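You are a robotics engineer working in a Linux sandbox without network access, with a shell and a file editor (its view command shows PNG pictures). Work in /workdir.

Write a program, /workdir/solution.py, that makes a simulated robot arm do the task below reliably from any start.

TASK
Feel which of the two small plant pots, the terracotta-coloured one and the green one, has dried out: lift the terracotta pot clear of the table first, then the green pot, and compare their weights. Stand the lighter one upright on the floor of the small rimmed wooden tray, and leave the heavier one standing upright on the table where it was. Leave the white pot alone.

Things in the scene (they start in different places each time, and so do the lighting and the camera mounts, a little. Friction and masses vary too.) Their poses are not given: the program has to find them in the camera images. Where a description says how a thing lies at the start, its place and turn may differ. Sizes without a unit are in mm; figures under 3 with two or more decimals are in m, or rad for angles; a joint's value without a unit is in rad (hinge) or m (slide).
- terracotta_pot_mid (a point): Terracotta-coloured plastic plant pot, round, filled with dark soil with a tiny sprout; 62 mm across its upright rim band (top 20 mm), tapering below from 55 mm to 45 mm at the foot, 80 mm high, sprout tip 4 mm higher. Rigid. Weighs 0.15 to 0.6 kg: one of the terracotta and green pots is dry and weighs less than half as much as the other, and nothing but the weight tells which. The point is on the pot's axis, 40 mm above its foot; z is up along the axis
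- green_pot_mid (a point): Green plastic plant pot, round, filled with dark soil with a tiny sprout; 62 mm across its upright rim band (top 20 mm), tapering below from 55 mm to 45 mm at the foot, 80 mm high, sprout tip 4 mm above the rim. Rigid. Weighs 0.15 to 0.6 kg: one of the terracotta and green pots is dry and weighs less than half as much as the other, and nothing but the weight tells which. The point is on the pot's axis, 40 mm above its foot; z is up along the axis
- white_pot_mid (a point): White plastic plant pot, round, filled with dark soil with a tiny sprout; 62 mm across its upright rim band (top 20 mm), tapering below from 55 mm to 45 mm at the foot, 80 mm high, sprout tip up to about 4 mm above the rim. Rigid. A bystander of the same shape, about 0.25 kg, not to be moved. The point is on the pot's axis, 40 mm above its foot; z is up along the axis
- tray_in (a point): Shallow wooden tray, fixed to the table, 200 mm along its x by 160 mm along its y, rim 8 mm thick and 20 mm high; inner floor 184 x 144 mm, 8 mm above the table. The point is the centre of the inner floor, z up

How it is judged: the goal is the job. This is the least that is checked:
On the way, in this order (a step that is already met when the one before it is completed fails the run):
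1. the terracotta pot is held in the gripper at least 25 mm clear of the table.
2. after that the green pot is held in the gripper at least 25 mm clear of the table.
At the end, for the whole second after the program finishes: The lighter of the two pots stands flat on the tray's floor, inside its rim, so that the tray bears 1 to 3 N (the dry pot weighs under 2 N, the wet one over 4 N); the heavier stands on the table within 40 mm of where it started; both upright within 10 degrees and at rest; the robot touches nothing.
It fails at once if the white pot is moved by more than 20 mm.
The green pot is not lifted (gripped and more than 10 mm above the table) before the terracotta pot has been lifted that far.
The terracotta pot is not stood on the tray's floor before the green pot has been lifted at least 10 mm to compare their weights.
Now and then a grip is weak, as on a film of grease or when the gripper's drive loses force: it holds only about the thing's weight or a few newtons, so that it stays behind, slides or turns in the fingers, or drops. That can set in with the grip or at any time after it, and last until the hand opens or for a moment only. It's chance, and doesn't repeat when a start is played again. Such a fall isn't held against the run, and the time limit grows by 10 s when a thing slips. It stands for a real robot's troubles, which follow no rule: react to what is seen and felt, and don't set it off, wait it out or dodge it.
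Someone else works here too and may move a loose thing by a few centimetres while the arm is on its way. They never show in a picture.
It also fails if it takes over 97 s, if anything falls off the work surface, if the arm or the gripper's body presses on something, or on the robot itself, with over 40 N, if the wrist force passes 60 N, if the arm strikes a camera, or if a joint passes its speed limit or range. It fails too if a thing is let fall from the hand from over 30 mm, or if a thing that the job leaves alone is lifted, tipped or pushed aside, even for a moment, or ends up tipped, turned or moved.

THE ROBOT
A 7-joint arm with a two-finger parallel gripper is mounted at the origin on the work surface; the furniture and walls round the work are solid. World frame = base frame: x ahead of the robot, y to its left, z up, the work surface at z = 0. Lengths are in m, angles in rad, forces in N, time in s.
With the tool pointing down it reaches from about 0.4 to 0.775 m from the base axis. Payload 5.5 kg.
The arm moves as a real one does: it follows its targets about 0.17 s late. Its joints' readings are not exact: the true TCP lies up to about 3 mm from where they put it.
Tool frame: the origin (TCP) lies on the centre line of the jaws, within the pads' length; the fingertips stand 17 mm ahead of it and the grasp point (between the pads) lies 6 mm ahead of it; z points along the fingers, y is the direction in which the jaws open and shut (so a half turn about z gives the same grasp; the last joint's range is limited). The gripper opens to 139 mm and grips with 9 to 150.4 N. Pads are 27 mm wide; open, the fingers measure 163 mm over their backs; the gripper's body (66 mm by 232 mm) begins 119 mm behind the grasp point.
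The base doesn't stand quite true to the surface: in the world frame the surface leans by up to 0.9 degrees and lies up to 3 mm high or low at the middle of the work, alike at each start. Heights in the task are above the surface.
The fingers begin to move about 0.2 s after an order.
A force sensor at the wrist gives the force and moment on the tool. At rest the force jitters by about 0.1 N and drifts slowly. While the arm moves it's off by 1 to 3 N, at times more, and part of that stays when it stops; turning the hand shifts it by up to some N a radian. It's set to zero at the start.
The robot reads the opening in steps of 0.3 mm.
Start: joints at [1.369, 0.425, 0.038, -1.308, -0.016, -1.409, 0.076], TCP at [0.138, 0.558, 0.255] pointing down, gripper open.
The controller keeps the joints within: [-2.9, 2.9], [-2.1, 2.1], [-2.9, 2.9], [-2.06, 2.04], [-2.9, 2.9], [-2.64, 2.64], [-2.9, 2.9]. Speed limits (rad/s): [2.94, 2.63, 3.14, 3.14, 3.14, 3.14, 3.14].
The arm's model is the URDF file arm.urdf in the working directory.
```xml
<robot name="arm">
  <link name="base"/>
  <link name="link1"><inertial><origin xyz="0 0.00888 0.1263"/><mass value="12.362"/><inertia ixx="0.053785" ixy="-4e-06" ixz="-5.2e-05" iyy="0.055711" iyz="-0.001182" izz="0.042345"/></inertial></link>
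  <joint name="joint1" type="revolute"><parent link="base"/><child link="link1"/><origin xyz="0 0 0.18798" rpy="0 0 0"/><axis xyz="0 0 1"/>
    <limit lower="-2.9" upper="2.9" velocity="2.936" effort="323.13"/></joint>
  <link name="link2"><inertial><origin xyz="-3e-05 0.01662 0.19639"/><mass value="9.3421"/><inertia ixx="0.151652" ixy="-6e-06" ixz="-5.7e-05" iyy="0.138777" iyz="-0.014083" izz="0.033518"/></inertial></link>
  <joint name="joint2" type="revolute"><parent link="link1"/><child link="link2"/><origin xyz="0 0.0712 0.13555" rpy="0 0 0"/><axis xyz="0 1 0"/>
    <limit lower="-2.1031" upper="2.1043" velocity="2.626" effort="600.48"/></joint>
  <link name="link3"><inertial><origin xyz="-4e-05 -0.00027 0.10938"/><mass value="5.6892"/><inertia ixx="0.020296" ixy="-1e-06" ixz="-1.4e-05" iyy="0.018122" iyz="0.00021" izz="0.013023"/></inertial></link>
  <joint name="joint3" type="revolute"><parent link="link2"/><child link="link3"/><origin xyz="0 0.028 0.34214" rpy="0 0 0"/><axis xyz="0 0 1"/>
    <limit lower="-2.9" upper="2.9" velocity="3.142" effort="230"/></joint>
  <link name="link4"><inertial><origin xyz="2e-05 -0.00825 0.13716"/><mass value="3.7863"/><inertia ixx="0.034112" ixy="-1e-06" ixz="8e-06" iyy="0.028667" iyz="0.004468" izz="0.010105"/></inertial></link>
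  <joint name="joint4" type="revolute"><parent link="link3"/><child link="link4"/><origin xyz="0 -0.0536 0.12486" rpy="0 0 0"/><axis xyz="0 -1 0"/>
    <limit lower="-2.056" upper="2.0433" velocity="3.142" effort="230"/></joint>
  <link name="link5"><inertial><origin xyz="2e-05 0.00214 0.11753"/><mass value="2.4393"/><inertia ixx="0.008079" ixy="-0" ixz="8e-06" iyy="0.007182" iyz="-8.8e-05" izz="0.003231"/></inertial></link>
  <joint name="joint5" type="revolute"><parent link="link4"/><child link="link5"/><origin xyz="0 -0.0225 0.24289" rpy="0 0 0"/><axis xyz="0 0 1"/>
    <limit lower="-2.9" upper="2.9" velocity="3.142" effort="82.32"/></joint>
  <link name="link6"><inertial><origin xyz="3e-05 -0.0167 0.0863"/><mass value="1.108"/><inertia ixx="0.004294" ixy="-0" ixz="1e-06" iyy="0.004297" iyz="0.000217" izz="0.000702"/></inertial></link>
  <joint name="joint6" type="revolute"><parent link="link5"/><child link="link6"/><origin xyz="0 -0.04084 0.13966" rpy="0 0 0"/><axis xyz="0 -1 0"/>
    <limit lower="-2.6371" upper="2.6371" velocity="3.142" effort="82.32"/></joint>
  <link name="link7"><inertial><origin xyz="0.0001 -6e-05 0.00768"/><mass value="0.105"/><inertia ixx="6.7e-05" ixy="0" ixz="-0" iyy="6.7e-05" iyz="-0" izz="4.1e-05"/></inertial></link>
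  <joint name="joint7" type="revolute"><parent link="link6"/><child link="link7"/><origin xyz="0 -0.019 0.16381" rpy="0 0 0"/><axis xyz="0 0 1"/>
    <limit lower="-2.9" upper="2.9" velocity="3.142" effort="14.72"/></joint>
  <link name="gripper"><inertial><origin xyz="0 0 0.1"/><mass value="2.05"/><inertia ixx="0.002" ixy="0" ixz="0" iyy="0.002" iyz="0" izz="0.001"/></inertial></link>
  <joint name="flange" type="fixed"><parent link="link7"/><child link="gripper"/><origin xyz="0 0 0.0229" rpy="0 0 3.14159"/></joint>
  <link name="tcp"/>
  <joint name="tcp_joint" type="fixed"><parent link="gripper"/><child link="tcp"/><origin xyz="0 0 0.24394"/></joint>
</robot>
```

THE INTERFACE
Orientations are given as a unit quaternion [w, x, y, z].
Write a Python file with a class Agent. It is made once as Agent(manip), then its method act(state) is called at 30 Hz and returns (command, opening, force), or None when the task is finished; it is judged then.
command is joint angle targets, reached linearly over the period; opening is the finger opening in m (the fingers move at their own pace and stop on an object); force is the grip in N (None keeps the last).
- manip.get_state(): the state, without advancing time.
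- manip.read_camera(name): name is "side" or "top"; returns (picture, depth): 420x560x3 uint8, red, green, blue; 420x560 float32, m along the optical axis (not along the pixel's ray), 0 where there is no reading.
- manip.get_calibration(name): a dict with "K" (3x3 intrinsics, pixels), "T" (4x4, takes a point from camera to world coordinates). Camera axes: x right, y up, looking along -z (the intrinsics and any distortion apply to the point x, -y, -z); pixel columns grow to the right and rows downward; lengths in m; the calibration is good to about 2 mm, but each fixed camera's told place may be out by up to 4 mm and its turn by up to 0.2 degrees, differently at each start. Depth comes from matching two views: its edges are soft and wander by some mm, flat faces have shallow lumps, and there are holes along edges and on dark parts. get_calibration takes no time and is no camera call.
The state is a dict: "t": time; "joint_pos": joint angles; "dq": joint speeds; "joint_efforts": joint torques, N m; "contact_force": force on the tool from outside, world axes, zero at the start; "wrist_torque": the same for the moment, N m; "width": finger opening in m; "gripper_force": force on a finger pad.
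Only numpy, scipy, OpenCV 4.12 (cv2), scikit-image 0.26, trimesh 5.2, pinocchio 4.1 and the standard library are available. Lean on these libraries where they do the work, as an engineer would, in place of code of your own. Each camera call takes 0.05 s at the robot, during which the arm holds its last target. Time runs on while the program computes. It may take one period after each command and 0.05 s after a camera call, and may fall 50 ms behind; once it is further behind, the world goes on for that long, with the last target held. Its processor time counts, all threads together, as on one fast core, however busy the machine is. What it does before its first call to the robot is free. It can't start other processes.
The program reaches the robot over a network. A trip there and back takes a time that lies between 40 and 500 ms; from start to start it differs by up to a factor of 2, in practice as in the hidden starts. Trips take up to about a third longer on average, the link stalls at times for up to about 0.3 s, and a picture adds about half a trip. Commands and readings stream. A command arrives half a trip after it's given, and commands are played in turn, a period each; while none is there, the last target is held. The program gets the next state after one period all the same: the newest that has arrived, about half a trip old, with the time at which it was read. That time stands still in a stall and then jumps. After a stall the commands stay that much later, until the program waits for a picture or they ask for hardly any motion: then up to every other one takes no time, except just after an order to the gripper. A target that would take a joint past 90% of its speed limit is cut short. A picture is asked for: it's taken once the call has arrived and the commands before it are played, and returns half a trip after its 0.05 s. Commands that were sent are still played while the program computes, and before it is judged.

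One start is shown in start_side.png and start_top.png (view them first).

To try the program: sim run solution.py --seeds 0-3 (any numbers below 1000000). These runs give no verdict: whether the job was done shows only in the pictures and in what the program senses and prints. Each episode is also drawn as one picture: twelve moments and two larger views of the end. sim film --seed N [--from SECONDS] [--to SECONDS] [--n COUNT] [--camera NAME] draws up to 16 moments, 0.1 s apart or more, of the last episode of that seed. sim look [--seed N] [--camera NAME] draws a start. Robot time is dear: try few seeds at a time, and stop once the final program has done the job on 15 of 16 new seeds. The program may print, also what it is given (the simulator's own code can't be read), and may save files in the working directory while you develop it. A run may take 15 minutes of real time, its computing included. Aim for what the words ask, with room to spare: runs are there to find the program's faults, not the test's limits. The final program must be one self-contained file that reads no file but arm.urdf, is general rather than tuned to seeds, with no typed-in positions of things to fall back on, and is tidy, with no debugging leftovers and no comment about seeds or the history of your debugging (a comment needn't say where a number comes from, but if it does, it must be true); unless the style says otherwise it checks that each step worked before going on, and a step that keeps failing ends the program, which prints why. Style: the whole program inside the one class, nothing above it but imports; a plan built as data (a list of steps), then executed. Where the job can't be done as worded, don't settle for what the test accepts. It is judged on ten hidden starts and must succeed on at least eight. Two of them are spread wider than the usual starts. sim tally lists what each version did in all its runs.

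View /workdir/start_side.png

View /workdir/start_top.png

```bash
cd /workdir; ls -la; sim --help; sim run --help; nproc; python -V
```

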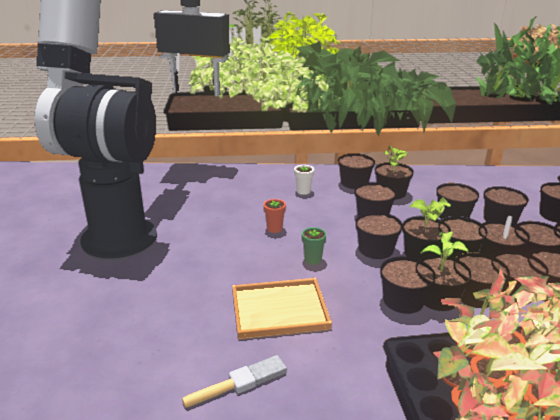

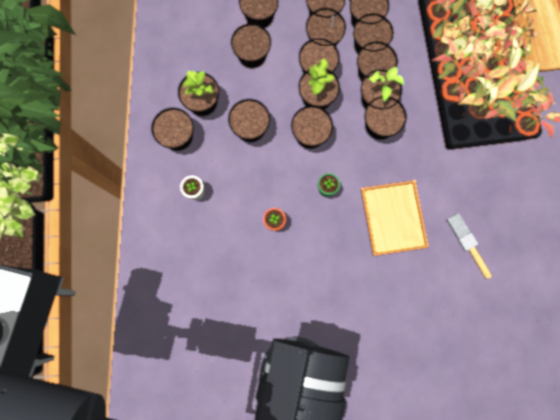

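```text
total 604
drwxr-xr-x  3 agent agent   4096 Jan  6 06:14 .
drwxr-xr-x 23 root  root    4096 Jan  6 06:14 ..
-rw-r--r--  1 agent agent   3478 Jan  1  1970 arm.urdf
drwxr-xr-x  2 agent agent   4096 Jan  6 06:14 pics
-rw-r--r--  1 agent agent 325491 Jan  1  1970 start_side.png
-rw-r--r--  1 agent agent 273093 Jan  1  1970 start_top.png
usage: sim [-h] {run,look,film,tally} ...

positional arguments:
  {run,look,film,tally}

options:
  -h, --help            show this help message and exit
usage: sim run [-h] [--seeds SEEDS] [--film] program

positional arguments:
  program

options:
  -h, --help     show this help message and exit
  --seeds SEEDS
  --film
4
Python 3.13.15
```

```bash
cd /workdir; mkdir -p dev; cat > dev/grab.py <<'E'
import numpy as np, pickle, time, os
class Agent:
    def __init__(s, m):
        s.m=m; s.n=0
    def act(s, st):
        d={'st':st}
        for c in ('side','top'):
            d[c]=(s.m.read_camera(c), s.m.get_calibration(c))
            print(c, s.m.get_state()['t'])
        k=len([f for f in os.listdir('/workdir/dev') if f.endswith('.pkl')])
        pickle.dump(d,open('/workdir/dev/g%d_%d.pkl'%(k,int(abs(d['top'][1]['T'][0,3])*1e5)),'wb'))
        print(st, d['top'][1], d['side'][1])
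        return None
E
sim run dev/grab.py --seeds 0-5; ls dev pics; sim look --help; sim film --help
```

```text
seed 0: ran (1.59 s)
  peaks (forces smoothed over 0.04 s; joint_speed as a share of its limit): {'wrist_N': 0.04, 'joint_speed': 0.0}
  printed:
    side 0.1083
    top 0.2583
    {'t': 0.0, 'joint_pos': array([ 1.36859201,  0.4253849 ,  0.0376855 , -1.3089828 , -0.01553619,
           -1.40883547,  0.0764181 ]), 'dq': array([-7.00023227e-04, -2.78191806e-04, -6.24334445e-04,  4.11173996e-04,
            3.21127616e-04,  5.91503286e-04,  3.92544718e-05]), 'joint_efforts': array([-1.45812458e-01, -6.12046991e+01, -2.96166517e+00,  2.59334097e+01,
           -1.84779473e+00,  7.11397172e-02,  1.68393866e-02]), 'contact_force': array([0., 0., 0.]), 'wrist_torque': array([-0.0017705 , -0.00114522, -0.00266311]), 'gripper_force': 0.0, 'width': 0.138744} {'K': array([[476.75769064,   0.        , 274.03653234],
           [  0.        , 476.75769064, 212.64163164],
           [  0.        ,   0.        ,   1.        ]]), 'T': array([[ 0.00403003,  0.98486643, -0.17326821,  0.23951963],
           [-0.99991662,  0.00609456,  0.01138484,  0.0828656 ],
           [ 0.01226854,  0.17320788,  0.98480887,  1.35211925],
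           [ 0.        ,  0.        ,  0.        ,  1.        ]])} {'K': array([[511.67203002,   0.        , 281.85121354],
           [  0.        , 511.67203002, 209.78843244],
           [  0.        ,   0.        ,   1.        ]]), 'T': array([[ 9.99745129e-01,  2.25558253e-02,  9.54538328e-04,
             4.50691601e-01],
           [-1.05348993e-02,  5.03500496e-01, -8.63930707e-01,
            -1.15048870e+00],
           [-1.99672806e-02,  8.63700461e-01,  5.03609792e-01,
             7.56719689e-01],
           [ 0.00000000e+00,  0.00000000e+00,  0.00000000e+00,
             1.00000000e+00]])}
seed 1: ran (1.67 s)
  peaks (forces smoothed over 0.04 s; joint_speed as a share of its limit): {'wrist_N': 0.04, 'joint_speed': 0.0}
  printed:
    side 0.1417
    top 0.325
    {'t': 0.0, 'joint_pos': array([ 1.36860356,  0.42539549,  0.03766939, -1.3089943 , -0.01553293,
           -1.40880491,  0.07639526]), 'dq': array([-5.96018440e-04, -1.40568860e-05,  7.32609997e-04,  1.02646121e-03,
            4.10406026e-04,  5.16372454e-05,  2.43018806e-04]), 'joint_efforts': array([-1.43356678e-01, -6.11864258e+01, -2.95288052e+00,  2.59551620e+01,
           -1.83151707e+00,  7.81579576e-02,  1.65532753e-02]), 'contact_force': array([0., 0., 0.]), 'wrist_torque': array([ 0.00262798, -0.0060127 ,  0.00177892]), 'gripper_force': 0.0, 'width': 0.138744} {'K': array([[476.75769064,   0.        , 274.03653234],
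           [  0.        , 476.75769064, 212.64163164],
           [  0.        ,   0.        ,   1.        ]]), 'T': array([[-0.01916603,  0.98867374, -0.14885196,  0.24176553],
           [-0.99970414, -0.01672021,  0.01766537,  0.0713921 ],
           [ 0.01497645,  0.14914649,  0.98870169,  1.3493331 ],
           [ 0.        ,  0.        ,  0.        ,  1.        ]])} {'K': array([[511.67203002,   0.        , 281.85121354],
           [  0.        , 511.67203002, 209.78843244],
           [  0.        ,   0.        ,   1.        ]]), 'T': array([[ 0.99990506,  0.00431658,  0.01308577,  0.46824948],
           [ 0.00881728,  0.52934967, -0.84835793, -1.14506376],
           [-0.01058896,  0.84839277,  0.52926135,  0.77960565],
           [ 0.        ,  0.        ,  0.        ,  1.        ]])}
seed 2: ran (1.58 s)
  peaks (forces smoothed over 0.04 s; joint_speed as a share of its limit): {'wrist_N': 0.04, 'joint_speed': 0.0}
  printed:
    side 0.1167
    top 0.2583
    {'t': 0.0, 'joint_pos': array([ 1.36861912,  0.42539588,  0.03767682, -1.30898387, -0.0155455 ,
           -1.40879564,  0.07640297]), 'dq': array([ 4.54572190e-04,  2.69716477e-04,  3.90925302e-04, -1.07337207e-04,
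            3.22606606e-04, -3.11266678e-04,  2.31654613e-05]), 'joint_efforts': array([-1.46142116e-01, -6.12031986e+01, -2.98019146e+00,  2.59332104e+01,
           -1.84278855e+00,  7.23799024e-02, -2.92611308e-03]), 'contact_force': array([0., 0., 0.]), 'wrist_torque': array([ 0.00066185,  0.00345291, -0.00188058]), 'gripper_force': 0.0, 'width': 0.138744} {'K': array([[476.75769064,   0.        , 274.03653234],
           [  0.        , 476.75769064, 212.64163164],
           [  0.        ,   0.        ,   1.        ]]), 'T': array([[-0.02874932,  0.98539663, -0.16783016,  0.22632067],
           [-0.99958323, -0.02790157,  0.00740766,  0.06508634],
           [ 0.00261676,  0.16797318,  0.98578809,  1.37605204],
           [ 0.        ,  0.        ,  0.        ,  1.        ]])} {'K': array([[511.67203002,   0.        , 281.85121354],
           [  0.        , 511.67203002, 209.78843244],
           [  0.        ,   0.        ,   1.        ]]), 'T': array([[ 0.99985986,  0.01600728,  0.00490103,  0.47276808],
           [-0.00375404,  0.49969466, -0.86619348, -1.15140002],
           [-0.01631442,  0.8660537 ,  0.49968473,  0.77439486],
           [ 0.        ,  0.        ,  0.        ,  1.        ]])}
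seed 3: ran (1.65 s)
  peaks (forces smoothed over 0.04 s; joint_speed as a share of its limit): {'wrist_N': 0.04, 'joint_speed': 0.0}
  printed:
    side 0.1333
    top 0.3083
    {'t': 0.0, 'joint_pos': array([ 1.36860791,  0.4253938 ,  0.03766528, -1.30898519, -0.01551737,
           -1.40881099,  0.07640661]), 'dq': array([ 8.33183813e-05,  4.10086772e-04, -1.75660926e-04,  5.82602242e-05,
           -2.19717255e-05, -9.20981369e-04, -6.95847911e-05]), 'joint_efforts': array([-1.27589919e-01, -6.11953953e+01, -2.97065115e+00,  2.59165222e+01,
           -1.84326363e+00,  8.29862039e-02,  2.03669982e-02]), 'contact_force': array([0., 0., 0.]), 'wrist_torque': array([-0.00174904, -0.00243148, -0.00371815]), 'gripper_force': 0.0, 'width': 0.138744} {'K': array([[476.75769064,   0.        , 274.03653234],
           [  0.        , 476.75769064, 212.64163164],
           [  0.        ,   0.        ,   1.        ]]), 'T': array([[-0.01243799,  0.98767468, -0.1560257 ,  0.24179732],
           [-0.99991459, -0.01165909,  0.00590635,  0.06448979],
           [ 0.00401443,  0.15608584,  0.98773534,  1.37137532],
           [ 0.        ,  0.        ,  0.        ,  1.        ]])} {'K': array([[511.67203002,   0.        , 281.85121354],
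           [  0.        , 511.67203002, 209.78843244],
           [  0.        ,   0.        ,   1.        ]]), 'T': array([[ 0.99973455, -0.02109115, -0.00927285,  0.45036949],
           [ 0.00286844,  0.51328433, -0.85821383, -1.1547854 ],
           [ 0.02286033,  0.85795942,  0.51320857,  0.77080585],
           [ 0.        ,  0.        ,  0.        ,  1.        ]])}
seed 4: ran (1.59 s)
  peaks (forces smoothed over 0.04 s; joint_speed as a share of its limit): {'wrist_N': 0.04, 'joint_speed': 0.0}
  printed:
    side 0.1167
    top 0.2583
    {'t': 0.0, 'joint_pos': array([ 1.36860629,  0.42539597,  0.03767356, -1.30897592, -0.01553052,
           -1.40881178,  0.07638153]), 'dq': array([-1.94427480e-04, -2.99471714e-04, -3.61823888e-04,  5.78913321e-04,
            2.50807806e-04, -6.30700674e-04, -7.14288657e-05]), 'joint_efforts': array([-1.39584413e-01, -6.12179873e+01, -2.97732882e+00,  2.59365615e+01,
           -1.85157639e+00,  9.64363745e-02, -7.35282590e-03]), 'contact_force': array([0., 0., 0.]), 'wrist_torque': array([ 0.00690616, -0.00496029,  0.00741642]), 'gripper_force': 0.0, 'width': 0.138744} {'K': array([[476.75769064,   0.        , 274.03653234],
           [  0.        , 476.75769064, 212.64163164],
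           [  0.        ,   0.        ,   1.        ]]), 'T': array([[-0.03122813,  0.9840784 , -0.17497003,  0.24354201],
           [-0.99942013, -0.02836608,  0.01883509,  0.0698644 ],
           [ 0.01357199,  0.17545676,  0.98439358,  1.34681744],
           [ 0.        ,  0.        ,  0.        ,  1.        ]])} {'K': array([[511.67203002,   0.        , 281.85121354],
           [  0.        , 511.67203002, 209.78843244],
           [  0.        ,   0.        ,   1.        ]]), 'T': array([[ 0.99980913, -0.01880652, -0.00529408,  0.45735971],
           [ 0.00513975,  0.51460734, -0.85741056, -1.1430998 ],
           [ 0.01884928,  0.85721969,  0.51460578,  0.78010754],
           [ 0.        ,  0.        ,  0.        ,  1.        ]])}
seed 5: ran (1.63 s)
  peaks (forces smoothed over 0.04 s; joint_speed as a share of its limit): {'wrist_N': 0.04, 'joint_speed': 0.0}
  printed:
    side 0.1333
    top 0.2917
    {'t': 0.0, 'joint_pos': array([ 1.36860878,  0.42538372,  0.03767055, -1.30900281, -0.01552832,
           -1.4088263 ,  0.07637803]), 'dq': array([-0.00033764, -0.00061409,  0.00018098,  0.00040009,  0.00029153,
           -0.00138526, -0.00048379]), 'joint_efforts': array([-1.31962651e-01, -6.12224256e+01, -2.96058102e+00,  2.59081111e+01,
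           -1.85487386e+00,  6.78417495e-02,  2.42964578e-02]), 'contact_force': array([0., 0., 0.]), 'wrist_torque': array([-0.00058365,  0.00156225,  0.0025043 ]), 'gripper_force': 0.0, 'width': 0.138744} {'K': array([[476.75769064,   0.        , 274.03653234],
           [  0.        , 476.75769064, 212.64163164],
           [  0.        ,   0.        ,   1.        ]]), 'T': array([[-0.01828652,  0.98349571, -0.180005  ,  0.21737309],
           [-0.99977714, -0.01608721,  0.01367042,  0.07070077],
           [ 0.01054903,  0.18021487,  0.9835707 ,  1.37626705],
           [ 0.        ,  0.        ,  0.        ,  1.        ]])} {'K': array([[511.67203002,   0.        , 281.85121354],
           [  0.        , 511.67203002, 209.78843244],
           [  0.        ,   0.        ,   1.        ]]), 'T': array([[ 0.99970616,  0.00904132,  0.02249102,  0.48028484],
           [ 0.01493326,  0.50115076, -0.86523113, -1.15521106],
           [-0.01909423,  0.86531276,  0.50086849,  0.76445869],
           [ 0.        ,  0.        ,  0.        ,  1.        ]])}
6 run
dev:
g0_23951.pkl
g1_22632.pkl
g2_24176.pkl
g3_24179.pkl
g4_21737.pkl
g5_24354.pkl
grab.py

pics:
usage: sim look [-h] [--seed SEED] [--camera CAMERA]

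options:
  -h, --help       show this help message and exit
  --seed SEED
  --camera CAMERA
usage: sim film [-h] [--seed SEED] [--from START] [--to STOP] [--n N]
                [--camera CAMERA]

options:
  -h, --help       show this help message and exit
  --seed SEED
  --from START
  --to STOP
  --n N
  --camera CAMERA
```

```bash
cd /workdir; cat > dev/v.py <<'E'
import pickle,glob,numpy as np,cv2
rows=[]
for f in sorted(glob.glob('dev/g*.pkl')):
    d=pickle.load(open(f,'rb'))
    rows.append(np.hstack([d['top'][0][0],d['side'][0][0]]))
im=np.vstack([np.hstack(rows[i:i+2]) for i in (0,2,4)])
cv2.imwrite('dev/all.png',im[...,::-1])
def cloud(d,c):
    (im,dp),cal=d[c];K,T=cal['K'],cal['T']
    v,u=np.mgrid[:420,:560]
    p=np.stack([(u-K[0,2])/K[0,0]*dp,-(v-K[1,2])/K[1,1]*dp,-dp],-1)
    return p@T[:3,:3].T+T[:3,3],dp>0,im
d=pickle.load(open(sorted(glob.glob('dev/g*.pkl'))[0],'rb'))
o=[]
for c,(a,b,cc,e) in (('top',(140,280,160,440)),('side',(150,350,200,400))):
    P,ok,im=cloud(d,c)
    z=cv2.applyColorMap(np.clip((P[...,2]+.02)/.12*255,0,255).astype(np.uint8),cv2.COLORMAP_TURBO);z[~ok]=0
    s=3 if c=='top' else 4.2
    o.append(np.hstack([cv2.resize(x[a:b,cc:e],None,fx=s,fy=s,interpolation=0) for x in (im[...,::-1],z)]))
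cv2.imwrite('dev/z.png',np.vstack(o))
E
python dev/v.py
```

View /workdir/dev/all.png

View /workdir/dev/z.png

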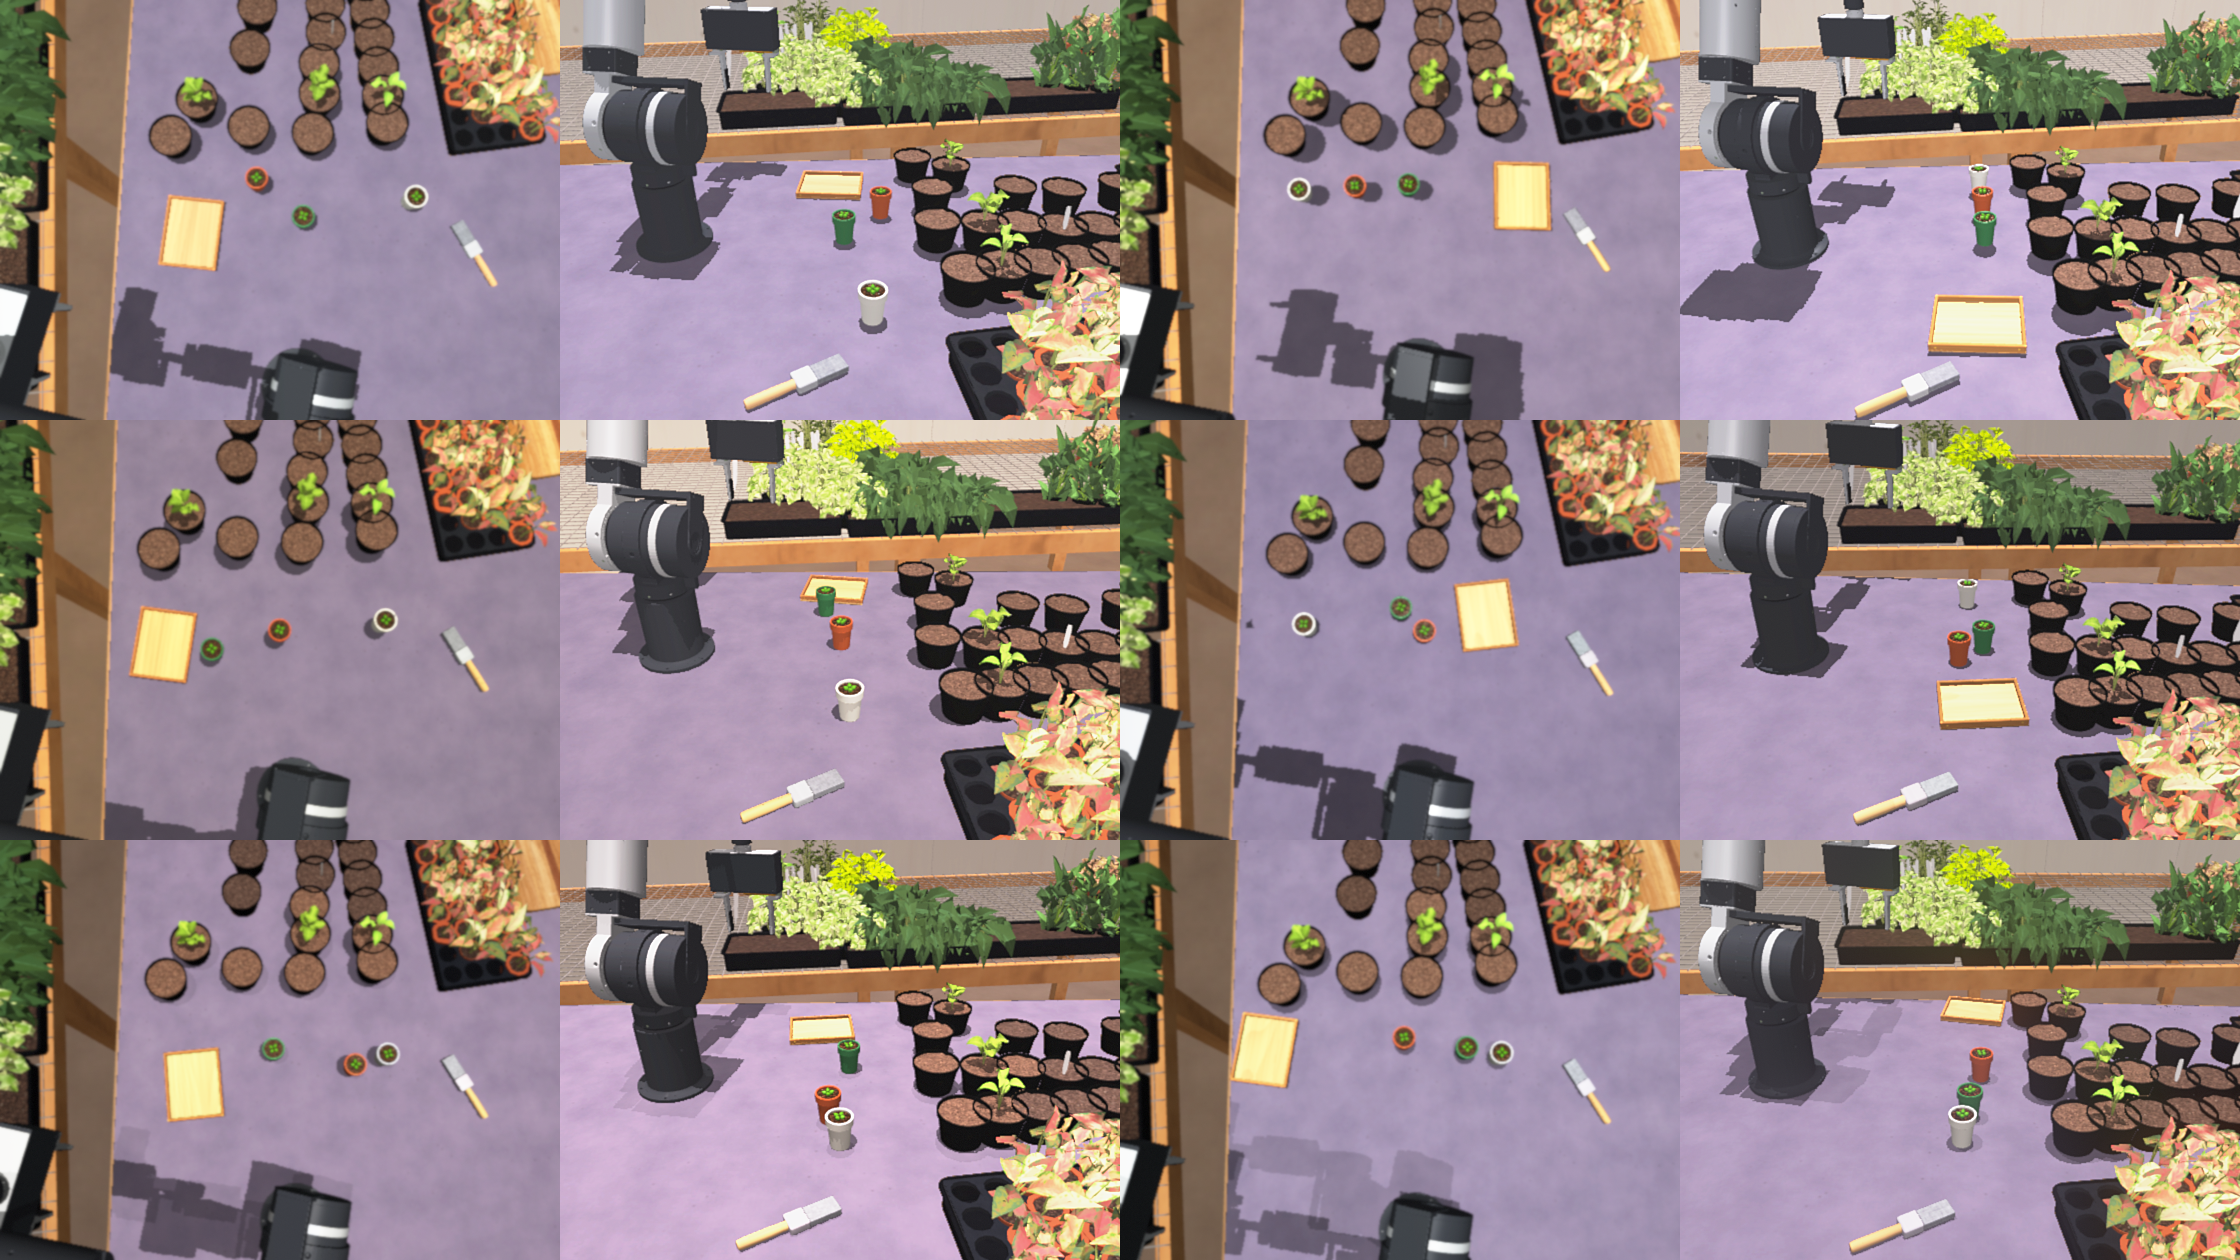

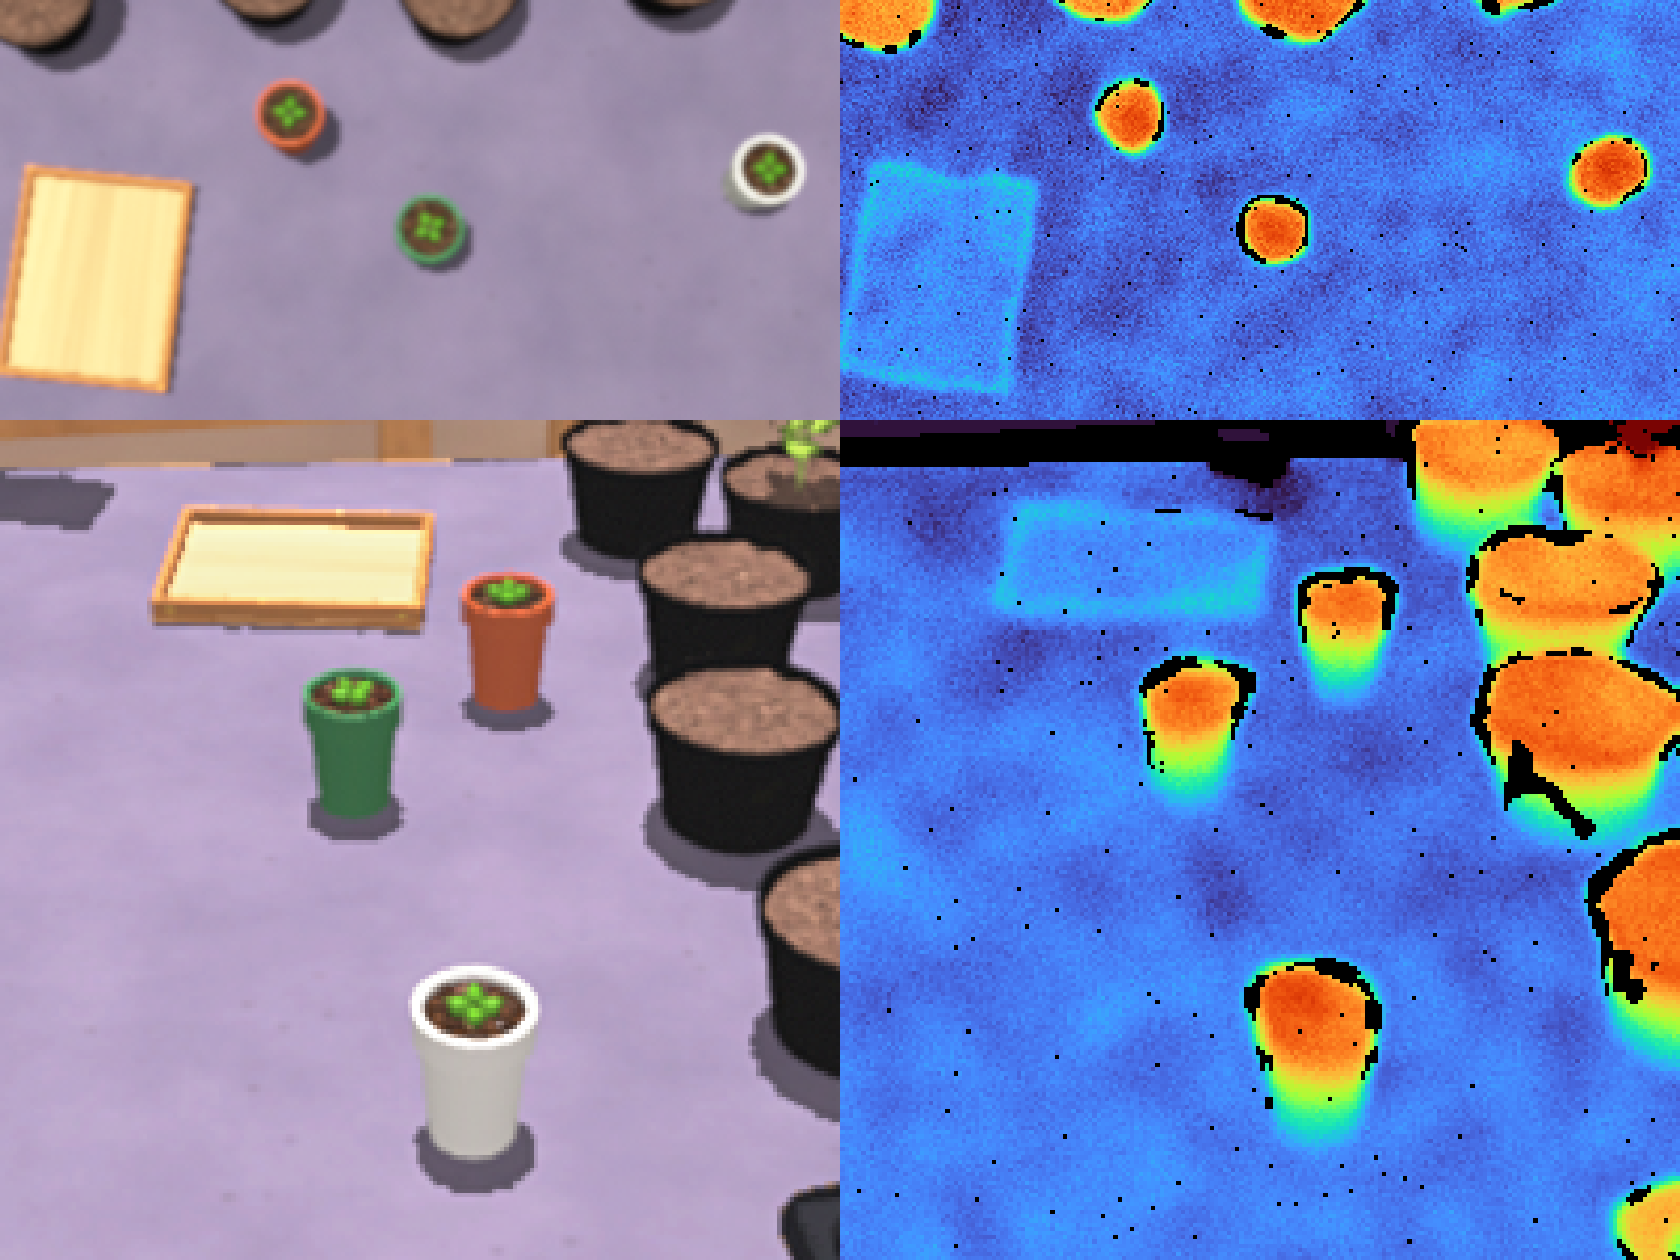

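```bash
cd /workdir; cat > dev/v2.py <<'E'
import pickle,glob,numpy as np,cv2
import pinocchio as pin
m=pin.buildModelFromUrdf('arm.urdf');D=m.createData();pin.framesForwardKinematics(m,D,np.array([1.369, 0.425, 0.038, -1.308, -0.016, -1.409, 0.076]));print(D.oMf[m.getFrameId('tcp')])
def cloud(d,c):
    (im,dp),cal=d[c];K,T=cal['K'],cal['T']
    v,u=np.mgrid[:420,:560]
    p=np.stack([(u-K[0,2])/K[0,0]*dp,-(v-K[1,2])/K[1,1]*dp,-dp],-1)
    return p@T[:3,:3].T+T[:3,3],dp>0,im
from scipy import ndimage as ni
tiles=[]
for f in sorted(glob.glob('dev/g*.pkl')):
  d=pickle.load(open(f,'rb'));row=[]
  for c in('top','side'):
    P,ok,im=cloud(d,c)
    s=ok&(abs(P[...,2])<.03)&(P[...,0]>.25)&(P[...,0]<.75)&(abs(P[...,1])<.45)
    p=P[s];A=np.c_[p[:,0]-.55,p[:,1],np.ones(len(p))];k=np.ones(len(p),bool)
    for t in(.01,.006,.005,.005):
        w=np.linalg.lstsq(A[k],p[k,2],rcond=None)[0];k=abs(A@w-p[:,2])<t
    print(f,c,(w*1e3).round(1),np.median(im[s],0))
    h=P[...,2]-((P[...,0]-.55)*w[0]+P[...,1]*w[1]+w[2])
    if c=='top':
        L,n=ni.label(ok&(h>.06)&(h<.1));C=[]
        for i in range(1,n+1):
            q=P[L==i]
            if 150<len(q)<500 and .4<q[:,0].mean()<.7 and abs(q[:,1].mean())<.45:C.append(q.mean(0));print('   ',q.mean(0).round(3))
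        bl=ok&(h>.05)&(P[...,0]>.69)&(abs(P[...,1])<.4);print('  black xmin',np.percentile(P[bl][:,0],.2))
    K,T=d[c][1]['K'],d[c][1]['T']
    for q in C[:3]:
        e=(q-T[:3,3])@T[:3,:3];u=int(K[0,2]+K[0,0]*e[0]/-e[2]);v=int(K[1,2]-K[1,1]*e[1]/-e[2])
        row.append(cv2.resize(im[v-20:v+20,u-20:u+20],None,fx=6,fy=6,interpolation=0))
  tiles.append(np.hstack(row))
cv2.imwrite('dev/z.png',np.vstack(tiles)[...,::-1])
E
python dev/v2.py
```

View /workdir/dev/z.png

```text
  R =
    0.238277     0.971197  0.000104936
    0.971197    -0.238277 -0.000135111
-0.000106216  0.000134107           -1
  p = 0.137382 0.558448 0.255481

dev/g0_23951.pkl top [-3.1 -6.9 -4.5] [160. 145. 172.]
    [0.561 0.117 0.071]
    [ 0.512 -0.322  0.074]
    [ 0.455 -0.015  0.072]
  black xmin 0.6906108886445042
dev/g0_23951.pkl side [-5.8 -5.8 -3.5] [186. 166. 202.]
dev/g1_22632.pkl top [ 1.9 -8.7  0.8] [166. 149. 176.]
    [0.53  0.014 0.075]
    [0.53  0.163 0.072]
    [0.523 0.317 0.071]
  black xmin 0.6905396059445839
dev/g1_22632.pkl side [ 5.1 -6.8 -0.8] [201. 179. 216.]
dev/g2_24176.pkl top [ -0.5  -5.6 -10.3] [155. 138. 158.]
    [ 0.466 -0.257  0.066]
    [0.442 0.033 0.063]
  black xmin 0.6907810971406095
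dev/g2_24176.pkl side [ -3.3 -10.2  -2. ] [180. 156. 185.]
dev/g3_24179.pkl top [ -1.5 -14.   -4. ] [158. 143. 174.]
    [0.518 0.036 0.07 ]
    [0.473 0.305 0.067]
    [ 0.452 -0.029  0.07 ]
  black xmin 0.690615246964455
dev/g3_24179.pkl side [  2.6 -10.8  -4.6] [179. 158. 191.]
dev/g4_21737.pkl top [-4.3 -8.8 -3.8] [166. 146. 172.]
    [0.468 0.052 0.071]
    [ 0.445 -0.263  0.073]
    [ 0.42  -0.172  0.073]
  black xmin 0.6906376239758963
dev/g4_21737.pkl side [-1.2 -5.7  2.2] [208. 178. 211.]
dev/g5_24354.pkl top [-4.  -8.8 -7.4] [168. 152. 182.]
    [0.516 0.018 0.066]
    [ 0.482 -0.155  0.07 ]
    [ 0.463 -0.246  0.071]
  black xmin 0.6905822784686629
dev/g5_24354.pkl side [-5.  -6.6 -1.3] [181. 159. 192.]
Traceback (most recent call last):
  File "/workdir/dev/v2.py", line 32, in <module>
    cv2.imwrite('dev/z.png',np.vstack(tiles)[...,::-1])
                            ~~~~~~~~~^^^^^^^
ValueError: all the input array dimensions except for the concatenation axis must match exactly, but along dimension 1, the array at index 0 has size 1440 and the array at index 2 has size 960
```

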